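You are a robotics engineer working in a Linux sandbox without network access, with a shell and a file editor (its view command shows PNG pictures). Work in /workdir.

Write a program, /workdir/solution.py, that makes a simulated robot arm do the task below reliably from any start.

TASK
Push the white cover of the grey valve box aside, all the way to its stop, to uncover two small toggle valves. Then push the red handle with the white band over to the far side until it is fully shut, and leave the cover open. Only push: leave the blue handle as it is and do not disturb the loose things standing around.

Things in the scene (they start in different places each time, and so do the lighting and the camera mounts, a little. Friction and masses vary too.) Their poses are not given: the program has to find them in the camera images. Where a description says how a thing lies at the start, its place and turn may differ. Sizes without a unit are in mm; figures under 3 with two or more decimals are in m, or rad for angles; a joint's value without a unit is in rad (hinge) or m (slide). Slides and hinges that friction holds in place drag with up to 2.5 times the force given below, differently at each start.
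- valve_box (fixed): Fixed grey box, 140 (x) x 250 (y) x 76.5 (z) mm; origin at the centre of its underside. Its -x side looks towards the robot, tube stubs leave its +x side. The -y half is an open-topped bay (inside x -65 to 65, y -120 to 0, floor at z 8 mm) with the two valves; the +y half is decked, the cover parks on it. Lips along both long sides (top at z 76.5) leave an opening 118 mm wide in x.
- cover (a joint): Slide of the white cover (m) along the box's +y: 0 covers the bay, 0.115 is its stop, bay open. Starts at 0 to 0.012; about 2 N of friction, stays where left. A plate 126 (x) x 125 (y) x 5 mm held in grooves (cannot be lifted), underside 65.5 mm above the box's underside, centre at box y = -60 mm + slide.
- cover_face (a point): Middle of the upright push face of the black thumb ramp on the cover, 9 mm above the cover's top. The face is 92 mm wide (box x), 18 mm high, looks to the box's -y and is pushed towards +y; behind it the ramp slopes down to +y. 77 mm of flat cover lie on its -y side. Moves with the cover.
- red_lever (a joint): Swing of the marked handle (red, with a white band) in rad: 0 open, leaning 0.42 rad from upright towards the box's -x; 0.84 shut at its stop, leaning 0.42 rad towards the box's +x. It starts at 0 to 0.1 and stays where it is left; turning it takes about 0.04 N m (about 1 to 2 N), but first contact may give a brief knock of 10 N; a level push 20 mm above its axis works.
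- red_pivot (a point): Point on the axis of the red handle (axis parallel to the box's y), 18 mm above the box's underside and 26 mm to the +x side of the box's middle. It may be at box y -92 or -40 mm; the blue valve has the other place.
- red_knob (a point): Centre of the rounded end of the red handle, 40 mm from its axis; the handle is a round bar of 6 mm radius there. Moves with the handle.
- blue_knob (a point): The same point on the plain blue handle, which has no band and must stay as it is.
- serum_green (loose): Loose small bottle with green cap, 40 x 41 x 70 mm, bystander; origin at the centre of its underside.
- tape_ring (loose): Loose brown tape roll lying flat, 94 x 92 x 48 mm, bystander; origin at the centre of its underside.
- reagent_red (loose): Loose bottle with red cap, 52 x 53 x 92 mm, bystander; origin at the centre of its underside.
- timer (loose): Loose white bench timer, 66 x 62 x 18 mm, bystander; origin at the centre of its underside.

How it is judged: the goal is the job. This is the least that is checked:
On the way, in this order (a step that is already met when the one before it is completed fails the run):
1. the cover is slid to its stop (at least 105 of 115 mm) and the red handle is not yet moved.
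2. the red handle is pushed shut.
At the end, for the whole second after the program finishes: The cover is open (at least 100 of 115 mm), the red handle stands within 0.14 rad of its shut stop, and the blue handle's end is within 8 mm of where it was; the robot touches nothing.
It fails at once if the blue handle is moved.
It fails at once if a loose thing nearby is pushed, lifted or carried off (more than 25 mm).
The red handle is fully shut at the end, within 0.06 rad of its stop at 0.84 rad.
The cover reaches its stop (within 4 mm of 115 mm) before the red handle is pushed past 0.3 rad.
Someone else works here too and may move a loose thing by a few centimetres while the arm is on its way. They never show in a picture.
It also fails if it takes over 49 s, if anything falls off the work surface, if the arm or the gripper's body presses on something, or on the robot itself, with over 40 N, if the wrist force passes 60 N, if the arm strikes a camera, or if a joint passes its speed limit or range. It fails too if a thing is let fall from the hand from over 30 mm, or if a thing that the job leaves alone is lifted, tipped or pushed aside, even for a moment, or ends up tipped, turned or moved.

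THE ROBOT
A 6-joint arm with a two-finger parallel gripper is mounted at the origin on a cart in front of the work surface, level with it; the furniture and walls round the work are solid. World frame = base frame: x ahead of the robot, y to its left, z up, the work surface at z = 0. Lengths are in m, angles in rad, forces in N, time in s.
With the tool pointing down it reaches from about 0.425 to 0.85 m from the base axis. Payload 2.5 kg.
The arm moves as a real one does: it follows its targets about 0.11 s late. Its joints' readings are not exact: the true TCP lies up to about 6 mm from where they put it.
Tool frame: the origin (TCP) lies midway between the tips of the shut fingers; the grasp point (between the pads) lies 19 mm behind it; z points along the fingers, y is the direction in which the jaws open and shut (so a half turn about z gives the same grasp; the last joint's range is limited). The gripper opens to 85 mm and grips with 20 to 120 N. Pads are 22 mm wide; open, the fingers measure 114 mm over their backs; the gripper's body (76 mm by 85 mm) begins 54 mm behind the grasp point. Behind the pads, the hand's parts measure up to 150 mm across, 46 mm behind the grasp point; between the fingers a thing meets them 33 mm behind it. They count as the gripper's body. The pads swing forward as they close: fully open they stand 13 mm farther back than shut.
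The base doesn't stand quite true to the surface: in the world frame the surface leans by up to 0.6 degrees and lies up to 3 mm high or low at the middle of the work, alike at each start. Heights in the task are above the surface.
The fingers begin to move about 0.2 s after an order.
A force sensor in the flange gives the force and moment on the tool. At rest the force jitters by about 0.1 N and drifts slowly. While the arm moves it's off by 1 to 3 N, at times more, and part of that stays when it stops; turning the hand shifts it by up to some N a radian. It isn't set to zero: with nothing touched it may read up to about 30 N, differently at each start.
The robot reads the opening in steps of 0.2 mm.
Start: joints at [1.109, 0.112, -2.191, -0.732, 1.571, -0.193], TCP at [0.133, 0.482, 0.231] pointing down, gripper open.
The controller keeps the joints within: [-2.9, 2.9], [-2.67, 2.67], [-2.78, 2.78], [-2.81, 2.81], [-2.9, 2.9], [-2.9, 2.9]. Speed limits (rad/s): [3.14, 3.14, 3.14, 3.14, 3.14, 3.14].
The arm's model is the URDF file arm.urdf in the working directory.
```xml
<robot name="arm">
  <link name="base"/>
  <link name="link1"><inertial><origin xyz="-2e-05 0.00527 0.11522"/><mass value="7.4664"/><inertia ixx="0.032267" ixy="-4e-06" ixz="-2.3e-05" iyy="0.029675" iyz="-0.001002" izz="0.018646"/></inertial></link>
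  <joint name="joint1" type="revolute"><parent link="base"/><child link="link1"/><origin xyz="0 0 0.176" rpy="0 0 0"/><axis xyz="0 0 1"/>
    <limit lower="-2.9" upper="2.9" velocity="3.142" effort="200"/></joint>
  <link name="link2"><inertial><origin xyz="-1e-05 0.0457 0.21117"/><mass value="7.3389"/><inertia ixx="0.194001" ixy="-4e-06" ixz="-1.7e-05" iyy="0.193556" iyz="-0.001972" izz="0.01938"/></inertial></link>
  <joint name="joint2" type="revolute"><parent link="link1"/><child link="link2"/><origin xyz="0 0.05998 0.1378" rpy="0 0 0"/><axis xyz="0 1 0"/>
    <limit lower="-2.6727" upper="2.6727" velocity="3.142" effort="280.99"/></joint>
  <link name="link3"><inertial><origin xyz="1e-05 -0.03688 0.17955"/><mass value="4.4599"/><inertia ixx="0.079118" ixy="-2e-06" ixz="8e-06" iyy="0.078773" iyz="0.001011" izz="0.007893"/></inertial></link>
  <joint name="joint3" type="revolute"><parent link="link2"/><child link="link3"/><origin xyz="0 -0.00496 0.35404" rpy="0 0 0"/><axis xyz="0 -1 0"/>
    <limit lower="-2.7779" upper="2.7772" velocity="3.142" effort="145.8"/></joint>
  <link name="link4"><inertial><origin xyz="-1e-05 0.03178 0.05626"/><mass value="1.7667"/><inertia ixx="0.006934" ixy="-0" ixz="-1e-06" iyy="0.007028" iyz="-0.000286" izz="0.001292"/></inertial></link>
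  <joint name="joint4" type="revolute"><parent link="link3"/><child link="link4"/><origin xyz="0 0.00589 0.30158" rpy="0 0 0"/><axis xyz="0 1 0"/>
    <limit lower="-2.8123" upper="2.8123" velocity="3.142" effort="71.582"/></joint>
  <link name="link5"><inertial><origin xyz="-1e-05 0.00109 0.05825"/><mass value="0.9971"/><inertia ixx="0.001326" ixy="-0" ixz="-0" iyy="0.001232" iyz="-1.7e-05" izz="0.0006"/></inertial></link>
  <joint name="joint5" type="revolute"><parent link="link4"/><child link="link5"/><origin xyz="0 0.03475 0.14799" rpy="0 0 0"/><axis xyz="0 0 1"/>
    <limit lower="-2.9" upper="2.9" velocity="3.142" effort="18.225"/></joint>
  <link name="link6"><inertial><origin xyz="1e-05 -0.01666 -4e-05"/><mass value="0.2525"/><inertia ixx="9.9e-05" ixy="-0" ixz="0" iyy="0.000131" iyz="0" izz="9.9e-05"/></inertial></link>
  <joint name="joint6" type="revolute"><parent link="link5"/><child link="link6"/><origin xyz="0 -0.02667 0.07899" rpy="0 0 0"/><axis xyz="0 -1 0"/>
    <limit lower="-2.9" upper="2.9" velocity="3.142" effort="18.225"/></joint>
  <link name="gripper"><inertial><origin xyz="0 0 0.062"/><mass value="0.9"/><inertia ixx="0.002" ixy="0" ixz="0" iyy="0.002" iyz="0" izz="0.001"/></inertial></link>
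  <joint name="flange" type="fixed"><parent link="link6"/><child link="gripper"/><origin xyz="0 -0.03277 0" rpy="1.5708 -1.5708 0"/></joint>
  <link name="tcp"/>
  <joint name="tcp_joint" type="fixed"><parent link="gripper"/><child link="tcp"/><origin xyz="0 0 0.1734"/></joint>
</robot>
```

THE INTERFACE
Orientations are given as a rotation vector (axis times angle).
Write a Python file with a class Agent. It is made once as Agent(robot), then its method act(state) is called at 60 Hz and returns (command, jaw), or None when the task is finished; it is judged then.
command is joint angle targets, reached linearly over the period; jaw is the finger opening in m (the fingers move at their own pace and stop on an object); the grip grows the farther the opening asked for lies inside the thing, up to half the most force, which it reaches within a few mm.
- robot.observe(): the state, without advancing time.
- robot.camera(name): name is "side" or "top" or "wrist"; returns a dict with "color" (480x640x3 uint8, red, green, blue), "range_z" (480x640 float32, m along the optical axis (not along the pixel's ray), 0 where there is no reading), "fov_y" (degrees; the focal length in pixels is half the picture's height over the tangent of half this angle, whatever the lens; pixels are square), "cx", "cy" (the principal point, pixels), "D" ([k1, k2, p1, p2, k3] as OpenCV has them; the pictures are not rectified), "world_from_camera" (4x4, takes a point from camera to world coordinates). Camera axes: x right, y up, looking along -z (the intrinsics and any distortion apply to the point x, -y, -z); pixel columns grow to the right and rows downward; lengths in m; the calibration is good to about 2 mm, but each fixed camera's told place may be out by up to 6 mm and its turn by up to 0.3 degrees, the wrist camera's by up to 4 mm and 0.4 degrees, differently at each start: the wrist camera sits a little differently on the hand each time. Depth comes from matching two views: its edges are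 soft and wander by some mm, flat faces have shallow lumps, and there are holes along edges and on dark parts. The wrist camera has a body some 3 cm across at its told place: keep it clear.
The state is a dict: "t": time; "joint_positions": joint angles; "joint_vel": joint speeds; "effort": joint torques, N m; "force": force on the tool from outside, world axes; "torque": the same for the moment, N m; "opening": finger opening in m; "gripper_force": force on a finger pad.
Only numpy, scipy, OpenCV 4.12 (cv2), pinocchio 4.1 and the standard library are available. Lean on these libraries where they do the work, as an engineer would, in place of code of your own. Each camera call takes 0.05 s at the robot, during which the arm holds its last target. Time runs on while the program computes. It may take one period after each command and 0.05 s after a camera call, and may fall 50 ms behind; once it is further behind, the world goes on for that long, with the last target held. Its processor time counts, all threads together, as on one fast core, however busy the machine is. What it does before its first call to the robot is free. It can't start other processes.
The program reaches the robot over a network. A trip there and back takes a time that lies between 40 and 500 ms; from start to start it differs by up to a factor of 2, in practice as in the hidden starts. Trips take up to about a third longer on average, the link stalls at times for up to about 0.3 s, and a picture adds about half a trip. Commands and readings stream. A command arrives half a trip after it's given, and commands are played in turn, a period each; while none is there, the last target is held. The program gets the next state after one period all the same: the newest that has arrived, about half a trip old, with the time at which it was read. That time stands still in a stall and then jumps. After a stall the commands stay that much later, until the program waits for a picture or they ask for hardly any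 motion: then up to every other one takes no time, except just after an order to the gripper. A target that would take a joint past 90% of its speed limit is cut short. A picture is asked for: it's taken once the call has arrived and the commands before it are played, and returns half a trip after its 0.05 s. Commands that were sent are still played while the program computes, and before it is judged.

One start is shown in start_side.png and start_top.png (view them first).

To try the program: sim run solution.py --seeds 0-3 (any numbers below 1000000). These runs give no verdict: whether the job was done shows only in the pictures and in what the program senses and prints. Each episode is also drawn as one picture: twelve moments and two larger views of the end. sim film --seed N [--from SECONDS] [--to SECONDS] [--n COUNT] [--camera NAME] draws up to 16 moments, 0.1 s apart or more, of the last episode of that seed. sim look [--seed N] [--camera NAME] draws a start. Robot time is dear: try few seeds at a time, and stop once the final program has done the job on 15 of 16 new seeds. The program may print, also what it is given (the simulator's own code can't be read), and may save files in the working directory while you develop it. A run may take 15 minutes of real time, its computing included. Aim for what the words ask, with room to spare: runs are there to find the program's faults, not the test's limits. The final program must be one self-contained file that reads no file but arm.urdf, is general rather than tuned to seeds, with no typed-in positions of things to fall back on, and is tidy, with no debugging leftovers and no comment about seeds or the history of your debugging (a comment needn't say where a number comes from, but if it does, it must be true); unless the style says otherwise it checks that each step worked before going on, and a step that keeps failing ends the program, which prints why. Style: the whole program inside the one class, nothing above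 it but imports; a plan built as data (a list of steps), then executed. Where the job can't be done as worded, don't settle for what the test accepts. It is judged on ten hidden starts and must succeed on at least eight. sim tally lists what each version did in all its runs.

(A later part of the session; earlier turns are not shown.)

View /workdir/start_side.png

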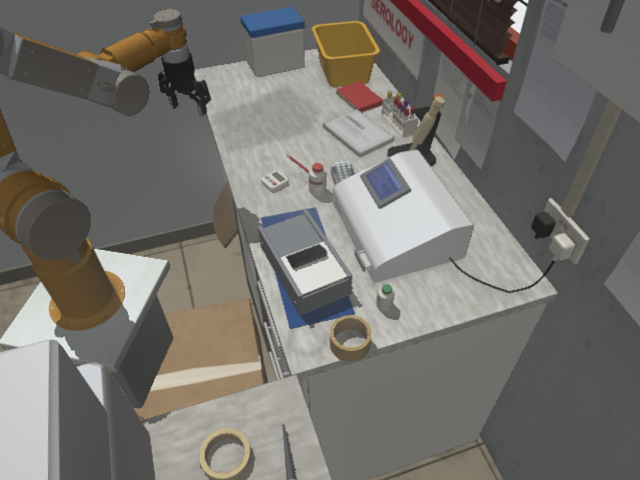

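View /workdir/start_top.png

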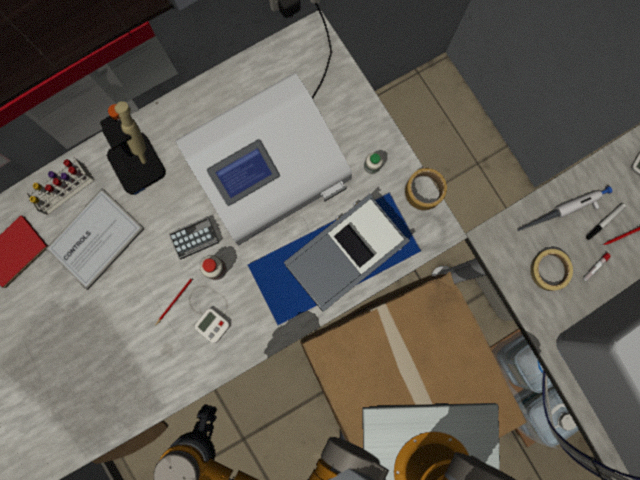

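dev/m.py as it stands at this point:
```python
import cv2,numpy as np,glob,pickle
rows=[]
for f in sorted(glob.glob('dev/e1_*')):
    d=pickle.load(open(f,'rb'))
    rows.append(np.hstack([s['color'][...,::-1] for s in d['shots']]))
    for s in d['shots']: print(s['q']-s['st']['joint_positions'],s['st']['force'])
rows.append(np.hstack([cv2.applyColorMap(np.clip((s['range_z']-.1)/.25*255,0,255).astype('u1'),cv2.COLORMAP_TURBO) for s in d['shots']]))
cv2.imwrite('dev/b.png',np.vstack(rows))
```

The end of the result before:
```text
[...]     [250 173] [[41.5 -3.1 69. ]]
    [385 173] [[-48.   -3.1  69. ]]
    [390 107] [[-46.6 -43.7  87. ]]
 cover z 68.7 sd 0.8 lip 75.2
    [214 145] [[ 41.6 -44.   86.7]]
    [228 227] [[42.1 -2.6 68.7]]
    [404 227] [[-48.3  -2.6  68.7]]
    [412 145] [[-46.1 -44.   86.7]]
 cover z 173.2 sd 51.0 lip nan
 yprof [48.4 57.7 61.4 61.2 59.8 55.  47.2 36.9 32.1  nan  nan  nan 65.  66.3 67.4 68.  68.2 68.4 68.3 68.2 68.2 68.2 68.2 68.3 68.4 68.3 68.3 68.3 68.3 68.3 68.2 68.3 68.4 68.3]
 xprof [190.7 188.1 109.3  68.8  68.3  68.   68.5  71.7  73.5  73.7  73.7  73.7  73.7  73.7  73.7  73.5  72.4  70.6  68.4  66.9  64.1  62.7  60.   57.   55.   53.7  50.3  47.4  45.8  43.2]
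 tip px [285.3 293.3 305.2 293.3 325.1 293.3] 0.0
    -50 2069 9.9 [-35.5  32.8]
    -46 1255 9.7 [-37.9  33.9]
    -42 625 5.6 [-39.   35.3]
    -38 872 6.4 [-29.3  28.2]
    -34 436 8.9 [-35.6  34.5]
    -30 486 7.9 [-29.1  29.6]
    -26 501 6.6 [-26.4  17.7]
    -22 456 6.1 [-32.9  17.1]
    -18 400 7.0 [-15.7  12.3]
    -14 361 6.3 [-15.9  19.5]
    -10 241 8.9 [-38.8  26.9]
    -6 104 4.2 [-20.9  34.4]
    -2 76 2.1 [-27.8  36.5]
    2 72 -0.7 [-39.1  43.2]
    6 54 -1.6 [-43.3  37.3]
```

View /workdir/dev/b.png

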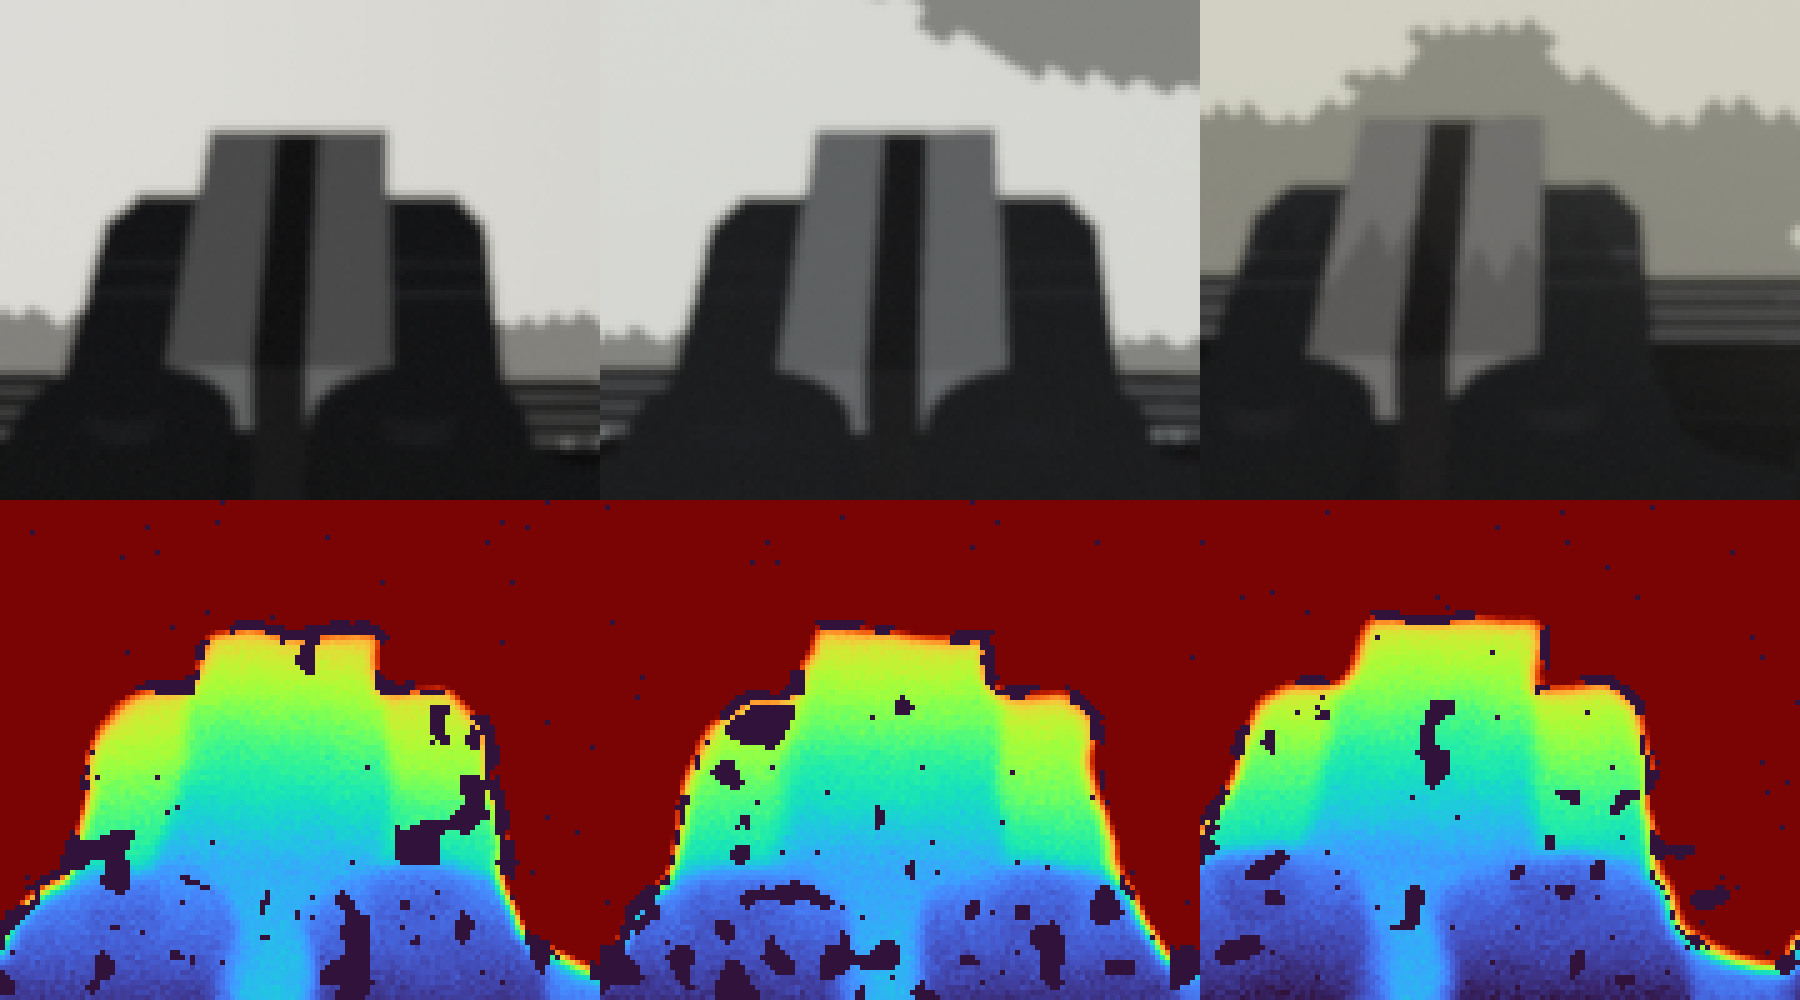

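```bash
cd /workdir; cat dev/base.py > dev/e2.py; cat >> dev/e2.py <<'E'
import pickle,time
from scipy import ndimage, stats
class Agent(Base):
    turn=0
    def pose(self,p):
        return self.box*pin.SE3(pin.rpy.rpyToMatrix(np.pi,0,self.turn),np.array(p,float))
    def calib(self,s):
        T=self.fk(self.q); s=dict(s,world_from_camera=T.inverse().homogeneous@s['world_from_camera'])
        F=self.cloud(s); near=ndimage.binary_closing(F[...,2]<.015,iterations=2)
        u,v=self.project(s,np.array([.011,0,0])).round().astype(int)
        win=near[v-40:v+60,u-50:u+50]
        top=np.argmax(win.sum(1)>18)
        col=np.nonzero(win[top+2:top+8])[1].mean()+u-50; row=top+v-40
        fx=np.nanmedian(F[row+10:row+35,int(col)-8:int(col)+9,0])
        c=s['world_from_camera'][:3,3]; r=self.on_plane(s,[col,row-.5],0)[0]-c
        tip=c+r*(fx-c[0])/r[0]
        print('tip',col,row,tip*1e3); self.off=np.array([.011,0,0])-tip
    def shot(self,cal=False):
        s=self.robot.camera('wrist'); s['q']=self.q.copy()
        if cal: self.calib(s)
        s['world_from_camera']=s['world_from_camera'].copy(); s['world_from_camera'][:3,3]+=self.fk(self.q).rotation@self.off
        self.d['shots'].append(s); return s
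    def ramp(self,s,y0):
        B=self.box; g=s['color'].max(2).astype('f4')
        def samp(P): return ndimage.map_coordinates(g,np.moveaxis(self.project(s,P@B.rotation.T+B.translation),-1,0)[::-1],order=1)
        def edge(st,d,L):
            t=np.arange(0,L,.00025); v=samp(st[:,None]+t[None,:,None]*np.array(d)); return st+t[np.argmax(v>th,1)][:,None]*d
        row=np.array([[x,y0+.02,.0885] for x in np.linspace(-.03,.03,21)])
        th=samp(row).max()+25
        f=edge(row,[0,-1,0],.045); sl,ic=stats.siegelslopes(f[:,1],f[:,0])
        col=np.array([[0,ic+y,.082] for y in np.linspace(.01,.025,9)])
        a,b=[np.median(edge(col,[k,0,0],.07)[:,0]) for k in(-1,1)]
        print('ramp',th,sl,ic,a,b,b-a); return (a+b)/2,ic+sl*(a+b)/2,np.arctan(sl)
    def act(self,st):
        r=super().act(st)
        self.d['log'].append(np.r_[st['t'],self.box.actInv(self.fk(self.q).translation),self.box.actInv(self.fk(st['joint_positions']).translation),self.box.rotation.T@st['force']]); return r
    def creep(self,d,v,L,F,f0):
        p=self.box.actInv(self.fk(self.q).translation); d=np.array(d)
        for i in range(int(L/v*60)):
            if -(self.state['force']-f0)@(self.box.rotation@d)>F: break
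            p=p+d*v/60; self.q=self.ik(self.pose(p),self.q); yield
        print('hit',self.state['t'],self.box.actInv(self.fk(self.state['joint_positions']).translation),p)
        return p
    def run(self):
        top=self.robot.camera('top'); self.box=self.coarse(top)[0][6]
        d=self.d={'top':top,'shots':[],'log':[]}
        yield from self.movej(self.ik(self.pose([-.05,0,.17]),self.q),2.2); yield from self.wait(.4)
        s=self.shot(True)
        x,y,z=((self.cloud(s)-self.box.translation)@self.box.rotation).transpose(2,0,1)
        dz=np.median(z[(abs(x)<.04)&(abs(y+.075)<.02)])-.0705; print('dz',dz)
        self.box.translation=self.box.translation+[0,0,dz]
        for k in range(2):
            x,y,a=self.ramp(s,-.0395)
            self.box=self.box*pin.SE3(pin.rpy.rpyToMatrix(0,0,a),np.array([x,y,0]))*pin.SE3(np.eye(3),np.array([0,.0395,0]))
        d['box']=self.box.homogeneous
        self.turn=-np.pi/2
        yield from self.movej(self.ik(self.pose([0,-.065,.11]),self.q),1.5)
        yield from self.movel([0,-.065,.078],.8); yield from self.wait(.8)
        yield from self.creep([0,0,-1],.002,.015,2.5,self.state['force'])
        yield from self.movel([0,-.065,.077],.3); yield from self.wait(.8); f0=self.state['force']
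        yield from self.movel([0,-.04,.077],2,True)
        yield from self.movel([0,.047,.077],2.5)
        p=yield from self.creep([0,1,0],.002,.022,10,f0)
        yield from self.movel(p-[0,.01,0],.6)
        yield from self.movel(p+[0,-.01,.04],.6)
        self.turn=0
        yield from self.movej(self.ik(self.pose([-.05,0,.17]),self.q),1.5); yield from self.wait(.4); self.shot()
        for p in ([-.045,-.02,.12],[-.045,-.066,.10]):
            yield from self.movel(p,1); yield from self.wait(.4); self.shot()
        pickle.dump(d,open('dev/e2_%d.pkl'%(self.box.translation[1]*1e4),'wb'))
E
sim run dev/e2.py --seeds 2-3
python -c "import matplotlib; print(matplotlib.__version__)"
cat > dev/m.py <<'E'
import cv2,numpy as np,glob,pickle
np.set_printoptions(precision=2,suppress=True,linewidth=200,threshold=100000)
rows=[]
for f in sorted(glob.glob('dev/e2_*')):
    d=pickle.load(open(f,'rb'))
    rows.append(np.hstack([s['color'][...,::-1] for s in d['shots'][1:]]))
    L=np.array(d['log']); L[:,1:7]*=1e3; L=L[L[:,3]<79]; L[:,7:]-=L[55,7:]; print(L[::12])
rows.append(np.hstack([cv2.applyColorMap(np.clip((s['range_z']-.1)/.25*255,0,255).astype('u1'),cv2.COLORMAP_TURBO) for s in d['shots'][1:]]))
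cv2.imwrite('dev/b.png',np.vstack(rows))
E
python dev/m.py
```

View /workdir/dev/b.png

```text
seed 2: ran (20.05 s, 0.07 s of it while the program computed)
  peaks (forces smoothed over 0.04 s; joint_speed as a share of its limit): {'wrist_N': 31.28, 'joint_speed': 0.66}
  printed:
    tip 306.83 308 [ 8.77103471  0.94686208 -6.65172058]
    dz -0.011366484510295677
    ramp 74.51895 0.0 -0.036000000000000004 -0.053 0.03825 0.09125
    ramp 72.87309 0.0 -0.0395 -0.04575 0.0455 0.09125
    hit 6.6417 [ 5.54477957e-05 -6.50445350e-02  7.74766096e-02] [-2.37267150e-12 -6.50000000e-02  7.69333334e-02]
    hit 12.4583 [-0.00099757  0.0426828   0.07842808] [2.57812868e-12 4.74330781e-02 7.70000000e-02]
seed 3: ran (22.37 s, 0.05 s of it while the program computed)
  peaks (forces smoothed over 0.04 s; joint_speed as a share of its limit): {'wrist_N': 18.58, 'joint_speed': 0.67}
  printed:
    tip 305.66336633663366 302 [11.39510819  0.44916162 -7.51300768]
    dz -0.010522529887390483
    ramp 67.0 0.0 -0.031 -0.04475 0.04625 0.091
    ramp 64.79524 -0.0 -0.0395 -0.0455 0.0455 0.091
    hit 6.6583 [ 6.95838808e-06 -6.49549597e-02  7.70532155e-02] [-8.43859704e-13 -6.50000000e-02  7.66333334e-02]
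    hit 14.75 [-0.00031909  0.04918859  0.07836461] [5.05088332e-12 5.19664114e-02 7.70000000e-02]
seed 2 drawn, picture: /workdir/pics/film_9_2.png
seed 3 drawn, picture: /workdir/pics/film_9_3.png
2 run
[[  5.17  -0.   -65.    78.79   0.14 -65.16  85.9    0.19  -0.38  -0.93]
 [  5.38  -0.   -65.    78.    -0.15 -64.91  78.03   0.32   0.75  -0.27]
 [  5.58  -0.   -65.    78.     0.1  -65.11  78.13  -0.11   0.34  -0.01]
 [  5.78  -0.   -65.    78.     0.13 -65.12  78.17  -0.02  -0.25   0.21]
 [  5.97  -0.   -65.    78.     0.05 -65.05  78.1    0.1    0.12   0.41]
 [  6.17  -0.   -65.    77.83   0.02 -65.04  78.08   0.28   0.21   0.61]
 [  6.38  -0.   -65.    77.43   0.06 -65.06  78.06   0.46   0.05   0.28]
 [  6.57  -0.   -65.    77.03   0.02 -65.03  77.51  -0.65   0.72   0.86]
 [  6.78  -0.   -65.    76.97   0.1  -65.06  77.42  -4.17   3.18   6.34]
 [  6.97  -0.   -65.    77.     0.11 -65.07  77.42  -4.52   3.13   6.88]
 [  7.17  -0.   -65.    77.     0.11 -65.06  77.42  -4.07   3.33   6.72]
 [  7.38  -0.   -65.    77.     0.11 -65.07  77.42  -4.47   3.25   6.71]
 [  7.58  -0.   -65.    77.     0.11 -65.06  77.42  -4.29   3.22   6.7 ]
 [  7.78  -0.   -64.38  77.     0.11 -65.07  77.42  -4.14   3.14   6.74]
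 [  7.97  -0.   -61.88  77.     0.03 -65.02  77.46  -1.32  -0.16   4.38]
 [  8.17  -0.   -59.38  77.    -0.08 -63.89  77.47   0.13  -5.71   4.6 ]
 [  8.38  -0.   -56.88  77.    -0.09 -60.89  77.48  -0.56  -5.02   5.11]
 [  8.57  -0.   -54.38  77.    -0.12 -58.42  77.51  -0.87  -5.64   4.62]
 [  8.78  -0.   -51.88  77.    -0.14 -55.98  77.53  -1.1   -5.99   5.35]
 [  8.97  -0.   -49.38  77.    -0.16 -53.63  77.55  -0.88  -5.55   5.36]
 [  9.17  -0.   -46.88  77.    -0.18 -51.18  77.57  -2.19  -5.99   6.13]
 [  9.38  -0.   -44.38  77.    -0.2  -48.63  77.6   -1.87  -5.03   6.82]
 [  9.57  -0.   -41.88  77.    -0.23 -46.3   77.62  -2.56  -5.33   7.1 ]
 [  9.78  -0.   -39.99  77.    -0.24 -44.04  77.64  -2.34  -5.19   7.2 ]
 [  9.97  -0.   -39.26  77.    -0.26 -42.61  77.65  -2.75  -6.19   6.96]
 [ 10.18  -0.   -36.2   77.    -0.27 -41.42  77.67  -2.26  -5.47   6.7 ]
 [ 10.37  -0.   -30.05  77.    -0.3  -38.39  77.7   -3.17  -5.76   7.23]
 [ 10.57  -0.   -20.87  77.    -0.36 -31.95  77.76  -3.36  -5.77   7.28]
 [ 10.78  -0.    -9.33  77.    -0.45 -22.76  77.84  -4.31  -5.57   9.17]
 [ 10.97  -0.     3.5   77.    -0.55 -11.35  77.95  -5.88  -5.76  11.21]
 [ 11.18  -0.    16.33  77.    -0.65   1.22  78.06  -7.53  -5.7   12.12]
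 [ 11.37  -0.    27.87  77.    -0.76  13.17  78.17 -10.11  -5.43  13.64]
 [ 11.57  -0.    37.05  77.    -0.85  24.36  78.26 -11.43  -5.07  14.99]
 [ 11.78  -0.    43.2   77.    -0.91  33.53  78.34 -12.01  -5.76  17.72]
 [ 11.97  -0.    46.26  77.    -0.96  39.11  78.39 -13.26  -5.49  18.53]
 [ 12.18  -0.    46.99  77.    -0.98  42.05  78.41 -13.5   -5.32  18.03]
 [ 12.37  -0.    47.3   77.    -0.99  42.67  78.42 -13.92  -5.69  18.28]
 [ 12.57  -0.    46.67  77.    -1.01  42.69  78.44 -12.65  -7.44  16.63]
 [ 12.78  -0.    41.4   77.    -1.01  42.67  78.42 -12.73  -4.71  17.7 ]
 [ 12.97  -0.    37.55  77.    -0.91  40.62  78.36 -17.27   4.06  21.64]]
[[  5.05  -0.   -65.    78.79   0.03 -65.11  85.8   -0.45  -0.39  -0.36]
 [  5.25  -0.   -65.    78.    -0.16 -64.85  78.08  -0.4    0.8   -0.43]
 [  5.45  -0.   -65.    78.     0.1  -65.08  78.13  -0.44   0.19   0.19]
 [  5.65  -0.   -65.    78.     0.12 -65.1   78.15  -0.06  -0.15  -0.25]
 [  5.85  -0.   -65.    78.     0.14 -65.13  78.19  -0.07  -0.17  -0.14]
 [  6.05  -0.   -65.    77.83   0.03 -65.    78.07  -0.26  -0.03   0.2 ]
 [  6.25  -0.   -65.    77.43   0.06 -65.03  78.06  -0.56   0.06   0.52]
 [  6.45  -0.   -65.    77.03  -0.01 -64.95  77.42  -0.45   0.35   0.66]
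 [  6.64  -0.   -65.    76.63   0.   -64.95  77.07  -0.92   1.48   2.49]
 [  6.85  -0.   -65.    76.92   0.05 -65.01  77.    -3.65   4.16   6.97]
 [  7.05  -0.   -65.    77.     0.05 -65.01  77.    -3.39   4.08   7.17]
 [  7.25  -0.   -65.    77.     0.05 -65.01  77.    -3.47   3.69   6.8 ]
 [  7.45  -0.   -65.    77.     0.05 -65.01  77.    -3.45   4.     7.12]
 [  7.65  -0.   -65.    77.     0.05 -65.01  77.    -3.73   3.79   7.03]
 [  7.84  -0.   -63.75  77.     0.05 -65.01  77.    -3.5    4.06   6.9 ]
 [  8.05  -0.   -61.25  77.    -0.01 -64.67  77.06  -0.66  -2.67   3.78]
 [  8.25  -0.   -58.75  77.    -0.08 -61.76  77.08  -0.38  -3.19   2.95]
 [  8.45  -0.   -56.25  77.    -0.13 -58.85  77.11  -1.2   -3.2    3.24]
 [  8.65  -0.   -53.75  77.    -0.11 -56.2   77.13  -0.81  -3.57   3.98]
 [  8.85  -0.   -51.25  77.    -0.11 -53.67  77.15  -1.77  -3.36   4.49]
 [  9.05  -0.   -48.75  77.    -0.11 -51.18  77.17  -1.94  -2.93   4.56]
 [  9.24  -0.   -46.25  77.    -0.11 -48.82  77.2   -2.86  -3.14   5.62]
 [  9.45  -0.   -43.75  77.    -0.12 -46.25  77.24  -3.18  -3.34   5.65]
 [  9.65  -0.   -41.25  77.    -0.12 -43.79  77.26  -2.77  -3.6    5.16]
 [  9.85  -0.   -39.95  77.    -0.13 -41.32  77.29  -2.72  -3.37   5.64]
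 [ 10.05  -0.   -38.75  77.    -0.13 -40.27  77.3   -2.8   -3.2    5.96]
 [ 10.25  -0.   -34.96  77.    -0.13 -38.82  77.32  -3.52  -3.77   5.35]
 [ 10.45  -0.   -28.02  77.    -0.14 -34.7   77.37  -3.5   -2.76   5.96]
 [ 10.65  -0.   -18.17  77.    -0.16 -27.47  77.45  -3.63  -3.17   5.  ]
 [ 10.85  -0.    -6.19  77.    -0.17 -17.45  77.57  -3.44  -3.68   7.09]
 [ 11.05  -0.     6.76  77.    -0.19  -5.48  77.71  -5.15  -3.2    8.35]
 [ 11.25  -0.    19.38  77.    -0.2    5.34  77.82  -6.25  -2.54   8.78]
 [ 11.45  -0.    30.42  77.    -0.23  15.08  77.94  -6.01  -2.71   9.46]
 [ 11.65  -0.    38.89  77.    -0.25  26.45  78.06  -6.95  -3.89  10.55]
 [ 11.84  -0.    44.24  77.    -0.27  35.14  78.16  -7.39  -3.27  10.62]
 [ 12.05  -0.    46.61  77.    -0.28  41.5   78.23  -8.78  -3.31  11.81]
 [ 12.24   0.    47.    77.    -0.29  44.44  78.26  -8.6   -3.6   12.2 ]
 [ 12.45  -0.    47.4   77.    -0.29  45.33  78.27  -8.88  -3.74  12.41]
 [ 12.65  -0.    47.8   77.    -0.29  45.71  78.27  -8.54  -3.52  11.8 ]
 [ 12.85  -0.    48.2   77.    -0.29  46.1   78.28  -8.8   -3.35  12.07]
 [ 13.05  -0.    48.6   77.    -0.29  46.5   78.28  -8.41  -3.2   11.9 ]
 [ 13.25  -0.    49.    77.    -0.29  46.89  78.29  -8.66  -3.46  12.11]
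 [ 13.44  -0.    49.4   77.    -0.29  47.27  78.29  -8.38  -3.36  11.93]
 [ 13.65  -0.    49.8   77.    -0.3   47.68  78.29  -7.77  -3.57  11.84]
 [ 13.85  -0.    50.2   77.    -0.29  48.07  78.3   -8.85  -3.42  12.47]
 [ 14.04  -0.    50.6   77.    -0.3   48.45  78.3   -8.47  -3.28  12.45]
 [ 14.24  -0.    51.    77.    -0.3   48.84  78.31  -8.34  -3.12  12.26]
 [ 14.45  -0.    51.4   77.    -0.31  49.13  78.32  -7.87  -4.05  11.05]
 [ 14.65  -0.    51.8   77.    -0.31  49.16  78.35  -6.75  -5.79   9.04]
 [ 14.85  -0.    51.43  77.    -0.08  49.59  78.38  -4.92  -6.73   7.45]
 [ 14.93  -0.    46.45  77.    -0.01  49.7   78.38  -4.37  -6.34   7.37]
 [ 15.25  -0.    42.18  77.     0.02  49.69  78.37  -5.32  -5.03   7.91]]
Traceback (most recent call last):
  File "<string>", line 1, in <module>
    import matplotlib; print(matplotlib.__version__)
    ^^^^^^^^^^^^^^^^^
ModuleNotFoundError: No module named 'matplotlib'
```

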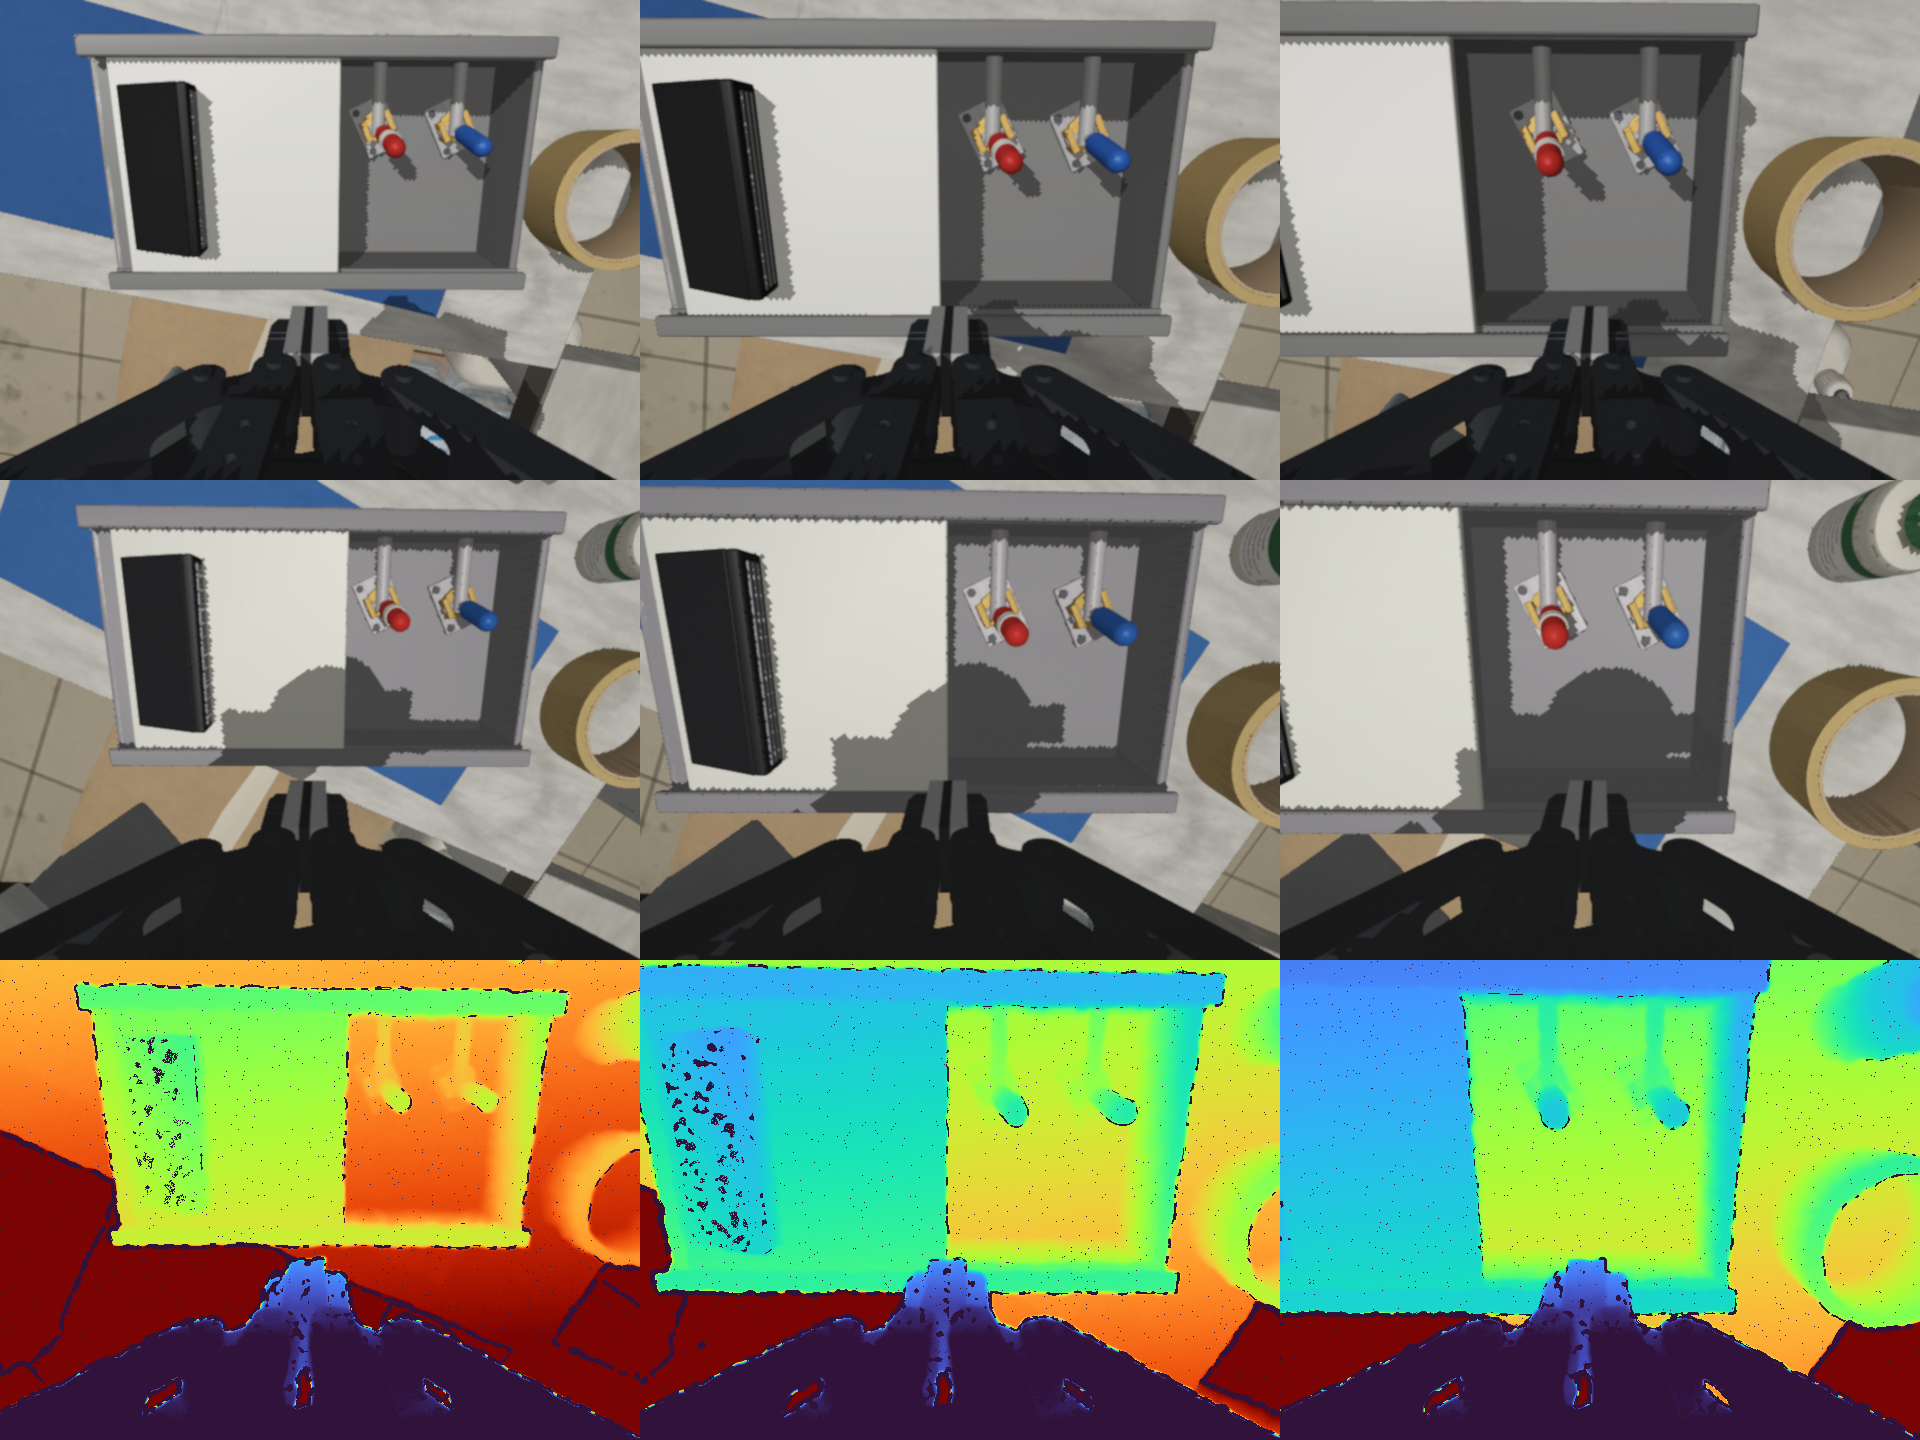

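```bash
cd /workdir; cat > solution.py <<'E'
import cv2
import numpy as np
import pinocchio as pin
from scipy import ndimage, stats


class Agent:
    """Slides the valve box's cover open, then pushes the red handle shut.

    Both pushes use the flat edge of the shut pads, end on a stop felt by the
    force sensor and are checked in a wrist picture. Steps are generators that
    yield once per control period and raise RuntimeError when they fail.
    Positions are in the box's frame unless named otherwise; units are SI.
    """

    RATE = 60
    LAST_START = 39.0           # no try is begun after this time
    X, Y, Z = np.eye(3)

    # The box, its cover and its valves.
    BOX_WIDTH, BOX_LENGTH = 0.140, 0.250
    LIP_X, LIP_TOP = 0.0645, 0.0765
    COVER_TOP, COVER_TRAVEL = 0.0705, 0.115
    COVER_EDGE_Y, COVER_FACE_Y = -0.1225, -0.0455       # at zero slide
    RAMP_MIDDLE = np.array([0.0, -0.018, 0.080])        # roughly, at the start
    VALVE_YS = np.array([-0.092, -0.040])
    PIVOT_X, PIVOT_Z = 0.026, 0.018
    HANDLE_LENGTH, HANDLE_RADIUS, HANDLE_LEAN = 0.040, 0.006, 0.42

    # The hand.
    PAD_EDGE = 0.011            # from the TCP to the pads' edge, along tool x
    SURVEY = np.array([-0.05, 0.0, 0.17])   # the wrist camera sees the whole box
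    CLEAR_Z = 0.108             # the tips pass over every part of the box
    PUSH_SPEED, CREEP_SPEED = 0.045, 0.003
    CREEP_ZONE = 0.005          # creeping begins this far before a stop
    MAX_LEAD = 0.0025           # of the target over the hand: bounds the force
    STOP_FORCE, BUMP_FORCE, JAM_FORCE = 9.0, 12.0, 22.0

    def __init__(self, robot):
        cv2.setNumThreads(1)
        self.robot = robot
        self.model = pin.buildModelFromUrdf("arm.urdf")
        self.data = self.model.createData()
        self.tcp = self.model.getFrameId("tcp")
        self.state = None
        self.q = None               # joint targets
        self.box = None             # world from box
        self.turn = 0.0             # heading of tool x in the box's frame
        self.force_zero = None
        self.camera_shift = None    # wrist camera mount error, tool frame
        self.view = None            # latest wrist picture
        self.slide = None
        self.red = None             # knob centres (x, y)
        self.blue = None
        self.program = self.execute(self.build_plan())

    def act(self, state):
        self.state = state
        if self.q is None:
            self.q = np.array(state["joint_positions"], float)
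        try:
            next(self.program)
        except StopIteration:
            return None
        return self.q.copy(), 0.0

    # ------------------------------------------------------------------ plan

    def build_plan(self):
        return [
            {"name": "find the box", "tries": 3,
             "do": [self.find_box, self.survey],
             "check": self.check_cover_seen, "recover": self.go_to_start},
            {"name": "open the cover", "tries": 3,
             "do": [self.push_cover, self.survey],
             "check": self.check_cover_open, "recover": self.rise},
            {"name": "find the handles", "tries": 3,
             "do": [],
             "check": self.check_handles_seen, "recover": self.survey},
            {"name": "shut the red valve", "tries": 3,
             "do": [self.push_handle, self.survey],
             "check": self.check_red_shut, "recover": self.rise},
            {"name": "inspect the result", "tries": 2,
             "do": [],
             "check": self.check_rest_unmoved, "recover": self.survey},
        ]

    def execute(self, plan):
        self.q_start = self.q.copy()
        for step in plan:
            for attempt in range(step["tries"]):
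                if step["do"] and self.state["t"] > self.LAST_START:
                    print(f"Stopped: no time left to {step['name']}.")
                    return
                try:
                    if attempt:
                        yield from step["recover"]()
                    for action in step["do"]:
                        yield from action()
                    print(f"{self.state['t']:5.1f} s  {step['name']}: {step['check']()}")
                    break
                except RuntimeError as error:
                    why = str(error)
                    print(f"{self.state['t']:5.1f} s  {step['name']} failed: {why}")
            else:
                print(f"Stopped: could not {step['name']}: {why}.")
                return
        print("Done.")

    @staticmethod
    def require(condition, why):
        if not condition:
            raise RuntimeError(why)

    # --------------------------------------------------------------- actions

    def find_box(self):
        self.box = self.spot_box(self.robot.camera("top"))
        yield

    def go_to_start(self):
        yield from self.swing(self.q_start)

    def survey(self):
        """Measure the box and its cover with the wrist camera."""
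        self.turn = 0.0
        yield from self.swing(self.solve(self.SURVEY))
        yield from self.settle()
        self.require(self.state["opening"] < 0.003, "the fingers are not shut")
        view = dict(self.robot.camera("wrist"))
        hand = self.hand_pose(self.q)
        if self.camera_shift is None:
            self.camera_shift = self.measure_camera_shift(view, hand)
        shift = pin.SE3(np.eye(3), hand.rotation @ self.camera_shift)
        view["world_from_camera"] = shift.homogeneous @ view["world_from_camera"]
        self.view = view
        self.refine_box()
        self.slide = self.measure_slide()

    def push_cover(self):
        touch = np.array([0.0, self.COVER_FACE_Y - self.PAD_EDGE, self.COVER_TOP + 0.008])
        yield from self.push(start=touch + (self.slide - 0.012) * self.Y,
                             touch=touch + self.slide * self.Y,
                             stop=touch + self.COVER_TRAVEL * self.Y,
                             turn=-np.pi / 2)

    def push_handle(self):
        lever = 0.026       # height of the tips above the handle's axis
        line = np.array([-self.PAD_EDGE, self.red[1], self.PIVOT_Z + lever])
        shut_x = (self.PIVOT_X + lever * np.tan(self.HANDLE_LEAN)
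                  - self.HANDLE_RADIUS / np.cos(self.HANDLE_LEAN))
        touch_x = min(self.red[0], self.PIVOT_X) - self.HANDLE_RADIUS
        yield from self.push(start=line + (touch_x - 0.012) * self.X,
                             touch=line + touch_x * self.X,
                             stop=line + shut_x * self.X,
                             turn=0.0)

    def push(self, start, touch, stop, turn):
        """Come down at start, meet the part gently and drive it to its stop."""
        along = (stop - start) / np.linalg.norm(stop - start)
        near_stop = stop - self.CREEP_ZONE * along
        past_touch = touch + 0.004 * along
        self.turn = turn
        yield from self.swing(self.solve(np.r_[start[:2], self.CLEAR_Z]))
        yield from self.zero_force()
        try:
            yield from self.line(start, 0.06, self.BUMP_FORCE)
            yield from self.zero_force()
            if (near_stop - past_touch) @ along > 0:
                yield from self.line(past_touch, 0.016, self.JAM_FORCE)
            yield from self.line(near_stop, self.PUSH_SPEED, self.JAM_FORCE)
            yield from self.creep(along, 3 * self.CREEP_ZONE)
        except RuntimeError:
            yield from self.withdraw(start, along)
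            raise
        yield from self.withdraw(start, along)

    def withdraw(self, start, along):
        here = self.tip(self.q)
        yield from self.line(here - min(0.010, (here - start) @ along) * along, 0.04)
        yield from self.rise()

    def rise(self):
        x, y, z = self.tip(self.q)
        if z < self.CLEAR_Z:
            yield from self.line(np.array([x, y, self.CLEAR_Z]), 0.09)

    # ---------------------------------------------------------------- checks

    def check_cover_seen(self):
        self.require(-0.010 < self.slide < self.COVER_TRAVEL + 0.004,
                     "the cover is not where it can be")
        return f"cover at {1000 * self.slide:.1f} mm"

    def check_cover_open(self):
        found = f"cover at {1000 * self.slide:.1f} mm"
        self.require(self.slide > self.COVER_TRAVEL - 0.003, found)
        return found

    def check_handles_seen(self):
        self.red, self.blue = self.find_knob("red"), self.find_knob("blue")
        ys = np.sort([self.red[1], self.blue[1]])
        self.require(np.abs(ys - self.VALVE_YS).max() < 0.006,
                     "the handles are not at the valves' places")
        return f"red at y {1000 * self.red[1]:.1f} mm, blue at y {1000 * self.blue[1]:.1f} mm"

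    def check_red_shut(self):
        self.red = self.find_knob("red")
        lean = np.arcsin(np.clip((self.red[0] - self.PIVOT_X) / self.HANDLE_LENGTH, -1, 1))
        found = f"red handle at {lean + self.HANDLE_LEAN:.3f} rad"
        self.require(lean > self.HANDLE_LEAN - 0.05, found)
        return found

    def check_rest_unmoved(self):
        moved = np.linalg.norm(self.find_knob("blue") - self.blue)
        found = f"blue handle {1000 * moved:.1f} mm from where it was"
        self.require(moved < 0.004, found)
        return f"{self.check_cover_open()}, {found}"

    # ---------------------------------------------------------------- motion

    def hand_pose(self, q):
        pin.framesForwardKinematics(self.model, self.data, np.asarray(q))
        return self.data.oMf[self.tcp].copy()

    def tip(self, q):
        return self.box.actInv(self.hand_pose(q).translation)

    def solve(self, point):
        """Joint angles that put the TCP at point with the tool pointing down."""
        goal = self.box * pin.SE3(pin.rpy.rpyToMatrix(np.pi, 0.0, self.turn), point)
        q = self.q.copy()
        for _ in range(100):
            error = pin.log6(self.hand_pose(q).actInv(goal)).vector
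            if np.linalg.norm(error) < 1e-6:
                break
            jacobian = pin.computeFrameJacobian(self.model, self.data, q, self.tcp)
            change = np.linalg.lstsq(jacobian, error, rcond=1e-4)[0]
            q += change / max(1.0, np.abs(change).max() / 0.3)
        in_range = np.all(np.abs(q) < self.model.upperPositionLimit - 0.03)
        self.require(np.linalg.norm(error) < 1e-4 and in_range, "the place is out of reach")
        return q

    def ease(self, seconds):
        """Minimum-jerk progress from 0 to 1, one value per period."""
        u = np.linspace(0, 1, int(seconds * self.RATE) + 1)[1:]
        return u ** 3 * (10 - 15 * u + 6 * u ** 2)

    def swing(self, goal):
        """Joint move through the free space above the bench."""
        start = self.q
        for share in self.ease(0.5 + np.abs(goal - start).max() / 1.3):
            self.q = start + share * (goal - start)
            yield

    def line(self, goal, speed, force_limit=None):
        """Straight move at about the given mean speed."""
        start = self.tip(self.q)
        for share in self.ease(0.2 + np.linalg.norm(goal - start) / speed):
            if force_limit:
                force = np.linalg.norm(self.force())
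                self.require(force < force_limit, f"met {force:.0f} N on the way")
            self.q = self.solve(start + share * (goal - start))
            yield

    def creep(self, along, reach):
        """Advance slowly until a lasting force shows that the stop is reached."""
        start, began = self.tip(self.q), self.state["t"]
        travel, pressed = 0.0, 0
        while pressed < 4:
            in_time = self.state["t"] - began < 2 * reach / self.CREEP_SPEED
            self.require(travel < reach and in_time, "felt no stop")
            pressed = pressed + 1 if -self.force() @ along > self.STOP_FORCE else 0
            reached = (self.tip(self.state["joint_positions"]) - start) @ along
            if not pressed and travel - reached < self.MAX_LEAD:
                travel += self.CREEP_SPEED / self.RATE
                self.q = self.solve(start + travel * along)
            yield

    def settle(self):
        """Wait until the readings show the arm at rest on its target."""
        for _ in range(3 * self.RATE):
            if (np.abs(self.state["joint_positions"] - self.q).max() < 0.002
                    and np.abs(self.state["joint_vel"]).max() < 0.01):
                return
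            yield
        raise RuntimeError("the arm did not reach its target")

    def zero_force(self):
        yield from self.settle()
        readings = []
        for _ in range(8):
            yield
            readings.append(self.state["force"])
        self.force_zero = np.mean(readings, axis=0)

    def force(self):
        return self.box.rotation.T @ (self.state["force"] - self.force_zero)

    # ------------------------------------------------------- camera geometry

    @staticmethod
    def lens(view):
        focal = len(view["color"]) / 2 / np.tan(np.radians(view["fov_y"]) / 2)
        matrix = np.array([[focal, 0, view["cx"]], [0, focal, view["cy"]], [0, 0, 1]])
        return matrix, np.asarray(view["D"], float)

    @staticmethod
    def camera_in(view, frame):
        """The camera's axes, as OpenCV has them, and its place in frame."""
        pose = frame.inverse().homogeneous @ view["world_from_camera"]
        return pose[:3, :3] * [1, -1, -1], pose[:3, 3]

    def project(self, view, frame, points):
        axes, eye = self.camera_in(view, frame)
        local = (points.reshape(-1, 3) - eye) @ axes
        pixels = cv2.projectPoints(local, np.zeros(3), np.zeros(3), *self.lens(view))[0]
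        return pixels.reshape(points.shape[:-1] + (2,))

    def sample(self, view, frame, image, points):
        pixels = self.project(view, frame, points)
        return ndimage.map_coordinates(image, [pixels[..., 1], pixels[..., 0]],
                                       order=1, mode="nearest")

    def rays(self, view, frame, pixels):
        axes, eye = self.camera_in(view, frame)
        flat = cv2.undistortPoints(np.float64(pixels).reshape(-1, 1, 2), *self.lens(view))[:, 0]
        return eye, np.c_[flat, np.ones(len(flat))] @ axes.T

    def on_level(self, view, frame, pixels, z):
        """Where the pixels' rays meet the level z of frame, as (x, y)."""
        eye, rays = self.rays(view, frame, pixels)
        return eye[:2] + rays[:, :2] * (z - eye[2]) / rays[:, 2:]

    def heights(self, view, frame):
        """Each pixel's z in frame; holes take the nearest reading."""
        depth = view["range_z"]
        nearest = ndimage.distance_transform_edt(depth <= 0, return_distances=False,
                                                 return_indices=True)
        eye, rays = self.rays(view, frame, np.dstack(np.indices(depth.shape)[::-1]))
        return eye[2] + rays[:, 2].reshape(depth.shape) * depth[tuple(nearest)]

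    @staticmethod
    def grid(xs, ys, z):
        return np.stack(np.meshgrid(xs, ys, z), axis=-1).reshape(-1, 3)

    # ------------------------------------------------------------ perception

    def spot_box(self, view):
        """Rough box pose: a black ramp on a box-high top, with white before it."""
        world = pin.SE3.Identity()
        grey = cv2.GaussianBlur(view["color"].max(axis=2), (3, 3), 0)
        heights = self.heights(view, world)
        across = np.linspace(-0.05, 0.05, 9)
        top = self.grid(across, np.linspace(-0.11, 0.11, 19), self.COVER_TOP)
        cover = self.grid(across, np.linspace(-0.10, -0.055, 7), self.COVER_TOP)
        deck = self.grid(across, np.linspace(0.02, 0.065, 7), self.COVER_TOP)
        found = []
        for darkness in (25, 40, 55, 75, 100):
            dark = np.uint8(grey < darkness)
            for outline in cv2.findContours(dark, cv2.RETR_LIST, cv2.CHAIN_APPROX_NONE)[0]:
                if not 250 < cv2.contourArea(outline) < 2000:
                    continue
                rim = self.on_level(view, world, outline, self.RAMP_MIDDLE[2])
                middle, (width, length), angle = cv2.minAreaRect(np.float32(rim))
                if width < length:
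                    width, length, angle = length, width, angle + 90
                misfit = abs(width - 0.089) + abs(length - 0.040)
                if misfit > 0.018:
                    continue
                for yaw in np.radians([angle, angle + 180]):
                    axes = pin.rpy.rpyToMatrix(0.0, 0.0, yaw)
                    box = pin.SE3(axes, np.r_[middle, self.RAMP_MIDDLE[2]] - axes @ self.RAMP_MIDDLE)
                    level = np.mean(np.abs(self.sample(view, box, heights, top) - self.COVER_TOP) < 0.025)
                    whiter = (np.median(self.sample(view, box, grey, cover))
                              > np.median(self.sample(view, box, grey, deck)))
                    faces_robot = axes[:, 0] @ box.translation > 0
                    if level > 0.75 and faces_robot:
                        found.append((level + 0.2 * whiter - 20 * misfit, box))
        self.require(found, "no valve box in the top picture")
        return max(found, key=lambda candidate: candidate[0])[1]

    def measure_camera_shift(self, view, hand):
        """Shift across the tool that puts the seen pad tips where they are."""
        edge = self.PAD_EDGE * self.X
        left, top = np.int32(self.project(view, hand, edge)) - [50, 40]
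        fingers = self.heights(view, hand)[top:top + 100, left:left + 100] < 0.03
        row = np.argmax(fingers.sum(axis=1) > 18)
        self.require(row > 0, "the fingertips are not in the wrist picture")
        column = np.nonzero(fingers[row + 2:row + 9])[1].mean()
        shift = edge[:2] - self.on_level(view, hand, [left + column, top + row - 0.5], 0.0)[0]
        self.require(np.linalg.norm(shift) < 0.012, "the fingertips are not where they should be")
        return np.r_[shift, 0.0]

    def drop_off(self, starts, along, reach):
        """Walk level from each start and return where the surface falls away."""
        paths = starts[:, None] + np.arange(0, reach, 0.0002)[:, None] * along
        low = self.sample(self.view, self.box, self.view["heights"], paths) < 0.045
        edges = paths[np.arange(len(paths)), low.argmax(axis=1)][low.any(axis=1) & ~low[:, 0]]
        self.require(len(edges) >= len(starts) / 3, "an edge of the box or its cover is hidden")
        return edges

    def refine_box(self):
        """Correct the box's pose from its cover's height and its lips' outline."""
        heights = self.heights(self.view, self.box)
        middle = self.grid(np.linspace(-0.04, 0.04, 17), np.linspace(-0.1, 0.0, 51), self.COVER_TOP)
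        levels = self.sample(self.view, self.box, heights, middle)
        if np.median(levels) < 0.045:       # that is the open bay: the cover lies beyond it
            levels = self.sample(self.view, self.box, heights, middle + 0.06 * self.Y)
        levels = levels[np.abs(levels - self.COVER_TOP) < 0.02]
        self.require(len(levels) > 100, "the cover is not in the wrist picture")
        lift = np.median(levels) - self.COVER_TOP
        self.box = self.box * pin.SE3(np.eye(3), lift * self.Z)
        self.view["heights"] = heights - lift

        decked = self.grid(0.0, np.linspace(0.015, 0.105, 31), self.LIP_TOP)
        self.align_with_sides([decked, decked])
        lengthwise = np.linspace(-0.105, 0.105, 43)
        self.align_with_sides([self.grid(x, lengthwise, self.LIP_TOP)
                               for x in (-self.LIP_X, self.LIP_X)])

        lips = np.add.outer([-self.LIP_X, self.LIP_X], np.linspace(-0.002, 0.002, 5)).ravel()
        near, far = (np.median(self.drop_off(self.grid(lips, 0.09 * sign, self.LIP_TOP),
                                             sign * self.Y, 0.065)[:, 1]) for sign in (-1, 1))
        self.require(abs(far - near - self.BOX_LENGTH) < 0.008, "the box's length looks wrong")
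        self.box = self.box * pin.SE3(np.eye(3), (near + far) / 2 * self.Y)

    def align_with_sides(self, starts):
        """Turn and centre the box's frame between its long sides."""
        sides = [self.drop_off(points, sign * self.X, 0.095 - abs(points[0, 0]))
                 for points, sign in zip(starts, (-1, 1))]
        slope = np.mean([stats.theilslopes(side[:, 0], side[:, 1]).slope for side in sides])
        near, far = (np.median(side[:, 0] - slope * side[:, 1]) for side in sides)
        self.require(abs(far - near - self.BOX_WIDTH) < 0.008, "the box's width looks wrong")
        self.box = self.box * pin.SE3(pin.rpy.rpyToMatrix(0.0, 0.0, -np.arctan(slope)),
                                      (near + far) / 2 * self.X)

    def measure_slide(self):
        on_cover = self.grid(np.linspace(-0.045, 0.045, 31), 0.002, self.COVER_TOP)
        return np.median(self.drop_off(on_cover, -self.Y, 0.14)[:, 1]) - self.COVER_EDGE_Y

    def find_knob(self, colour):
        """Centre (x, y) of a handle's rounded end, from its outline in the bay."""
        rgb = np.float32(self.view["color"])
        channel = {"red": 0, "blue": 2}[colour]
        ratio = {"red": 1.8, "blue": 1.35}[colour]
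        mask = rgb[..., channel] > ratio * np.delete(rgb, channel, axis=2).max(axis=2) + 6
        mask = ndimage.binary_opening(mask)
        self.require(mask.any(), f"nothing {colour} in the wrist picture")
        level = self.PIVOT_Z + self.HANDLE_LENGTH * np.cos(self.HANDLE_LEAN)
        points = self.on_level(self.view, self.box, np.argwhere(mask)[:, ::-1], level)
        offsets = np.abs(points - [self.PIVOT_X, self.VALVE_YS.mean()])
        points = points[np.all(offsets < [0.030, 0.045], axis=1)]
        self.require(len(points) > 80, f"no {colour} handle in the bay")
        outward = points[:, 0] - self.PIVOT_X
        side = np.sign(outward.max() + outward.min())
        end = (side * outward).max()
        crown = points[side * outward > end - 0.002]
        return np.array([self.PIVOT_X + side * (end - self.HANDLE_RADIUS), crown[:, 1].mean()])
E
cat > dev/t.py <<'E'
import sys,glob,pickle,time; sys.path.insert(0,'.')
from solution import *
np.set_printoptions(precision=2,suppress=True,linewidth=200)
for f in sorted(glob.glob('dev/g_*')):
    b=Agent(None).spot_box(pickle.load(open(f,'rb'))['top']); print(b.translation*1e3,np.degrees(pin.rpy.matrixToRpy(b.rotation)))
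for f in sorted(glob.glob('dev/e2_*')):
    d=pickle.load(open(f,'rb')); a=Agent(None); a.box=a.spot_box(d['top'])
    for i,s in enumerate(d['shots'][:2]):
        t=time.time(); h=a.hand_pose(s['q']); 
        a.view=s; a.refine_box(); print(a.box.translation*1e3,np.degrees(pin.rpy.matrixToRpy(a.box.rotation)),a.measure_slide()*1e3,time.time()-t)
        if i: print(a.find_knob('red')*1e3,a.find_knob('blue')*1e3)
for f in sorted(glob.glob('dev/e1_*')):
    for s in pickle.load(open(f,'rb'))['shots'][:2]: print(a.measure_camera_shift(s,a.hand_pose(s['q']))*1e3)
E
python dev/t.py
```

```text
[508.71 176.03   0.  ] [ 0.   -0.   54.71]
[477.31 226.56   0.  ] [ 0.   -0.   33.67]
[471.63 280.6    0.  ] [ 0.   -0.   41.32]
[547.4  169.34   0.  ] [ 0.   -0.   40.59]
[541.6  165.83 -10.83] [ 0.  -0.  40.1] 1.699999999999993 0.06331276893615723
[541.37 165.69 -10.56] [ 0.   -0.   40.02] 110.3 0.06237030029296875
[ 13.27 -46.7 ] [ 14.11 -98.21]
[506.62 179.04  -9.92] [ 0.   -0.   54.21] 1.2999999999999956 0.06524467468261719
[506.67 179.03  -8.94] [ 0.   -0.   54.01] 108.89999999999999 0.06525206565856934
[ 14.27 -46.54] [ 15.38 -98.43]
[ 5.07 -1.05  0.  ]
[ 4.71 -0.82  0.  ]
[ 4.66 -1.73  0.  ]
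[ 4.71 -1.63  0.  ]
[3.78 1.86 0.  ]
[3.9  2.33 0.  ]
```

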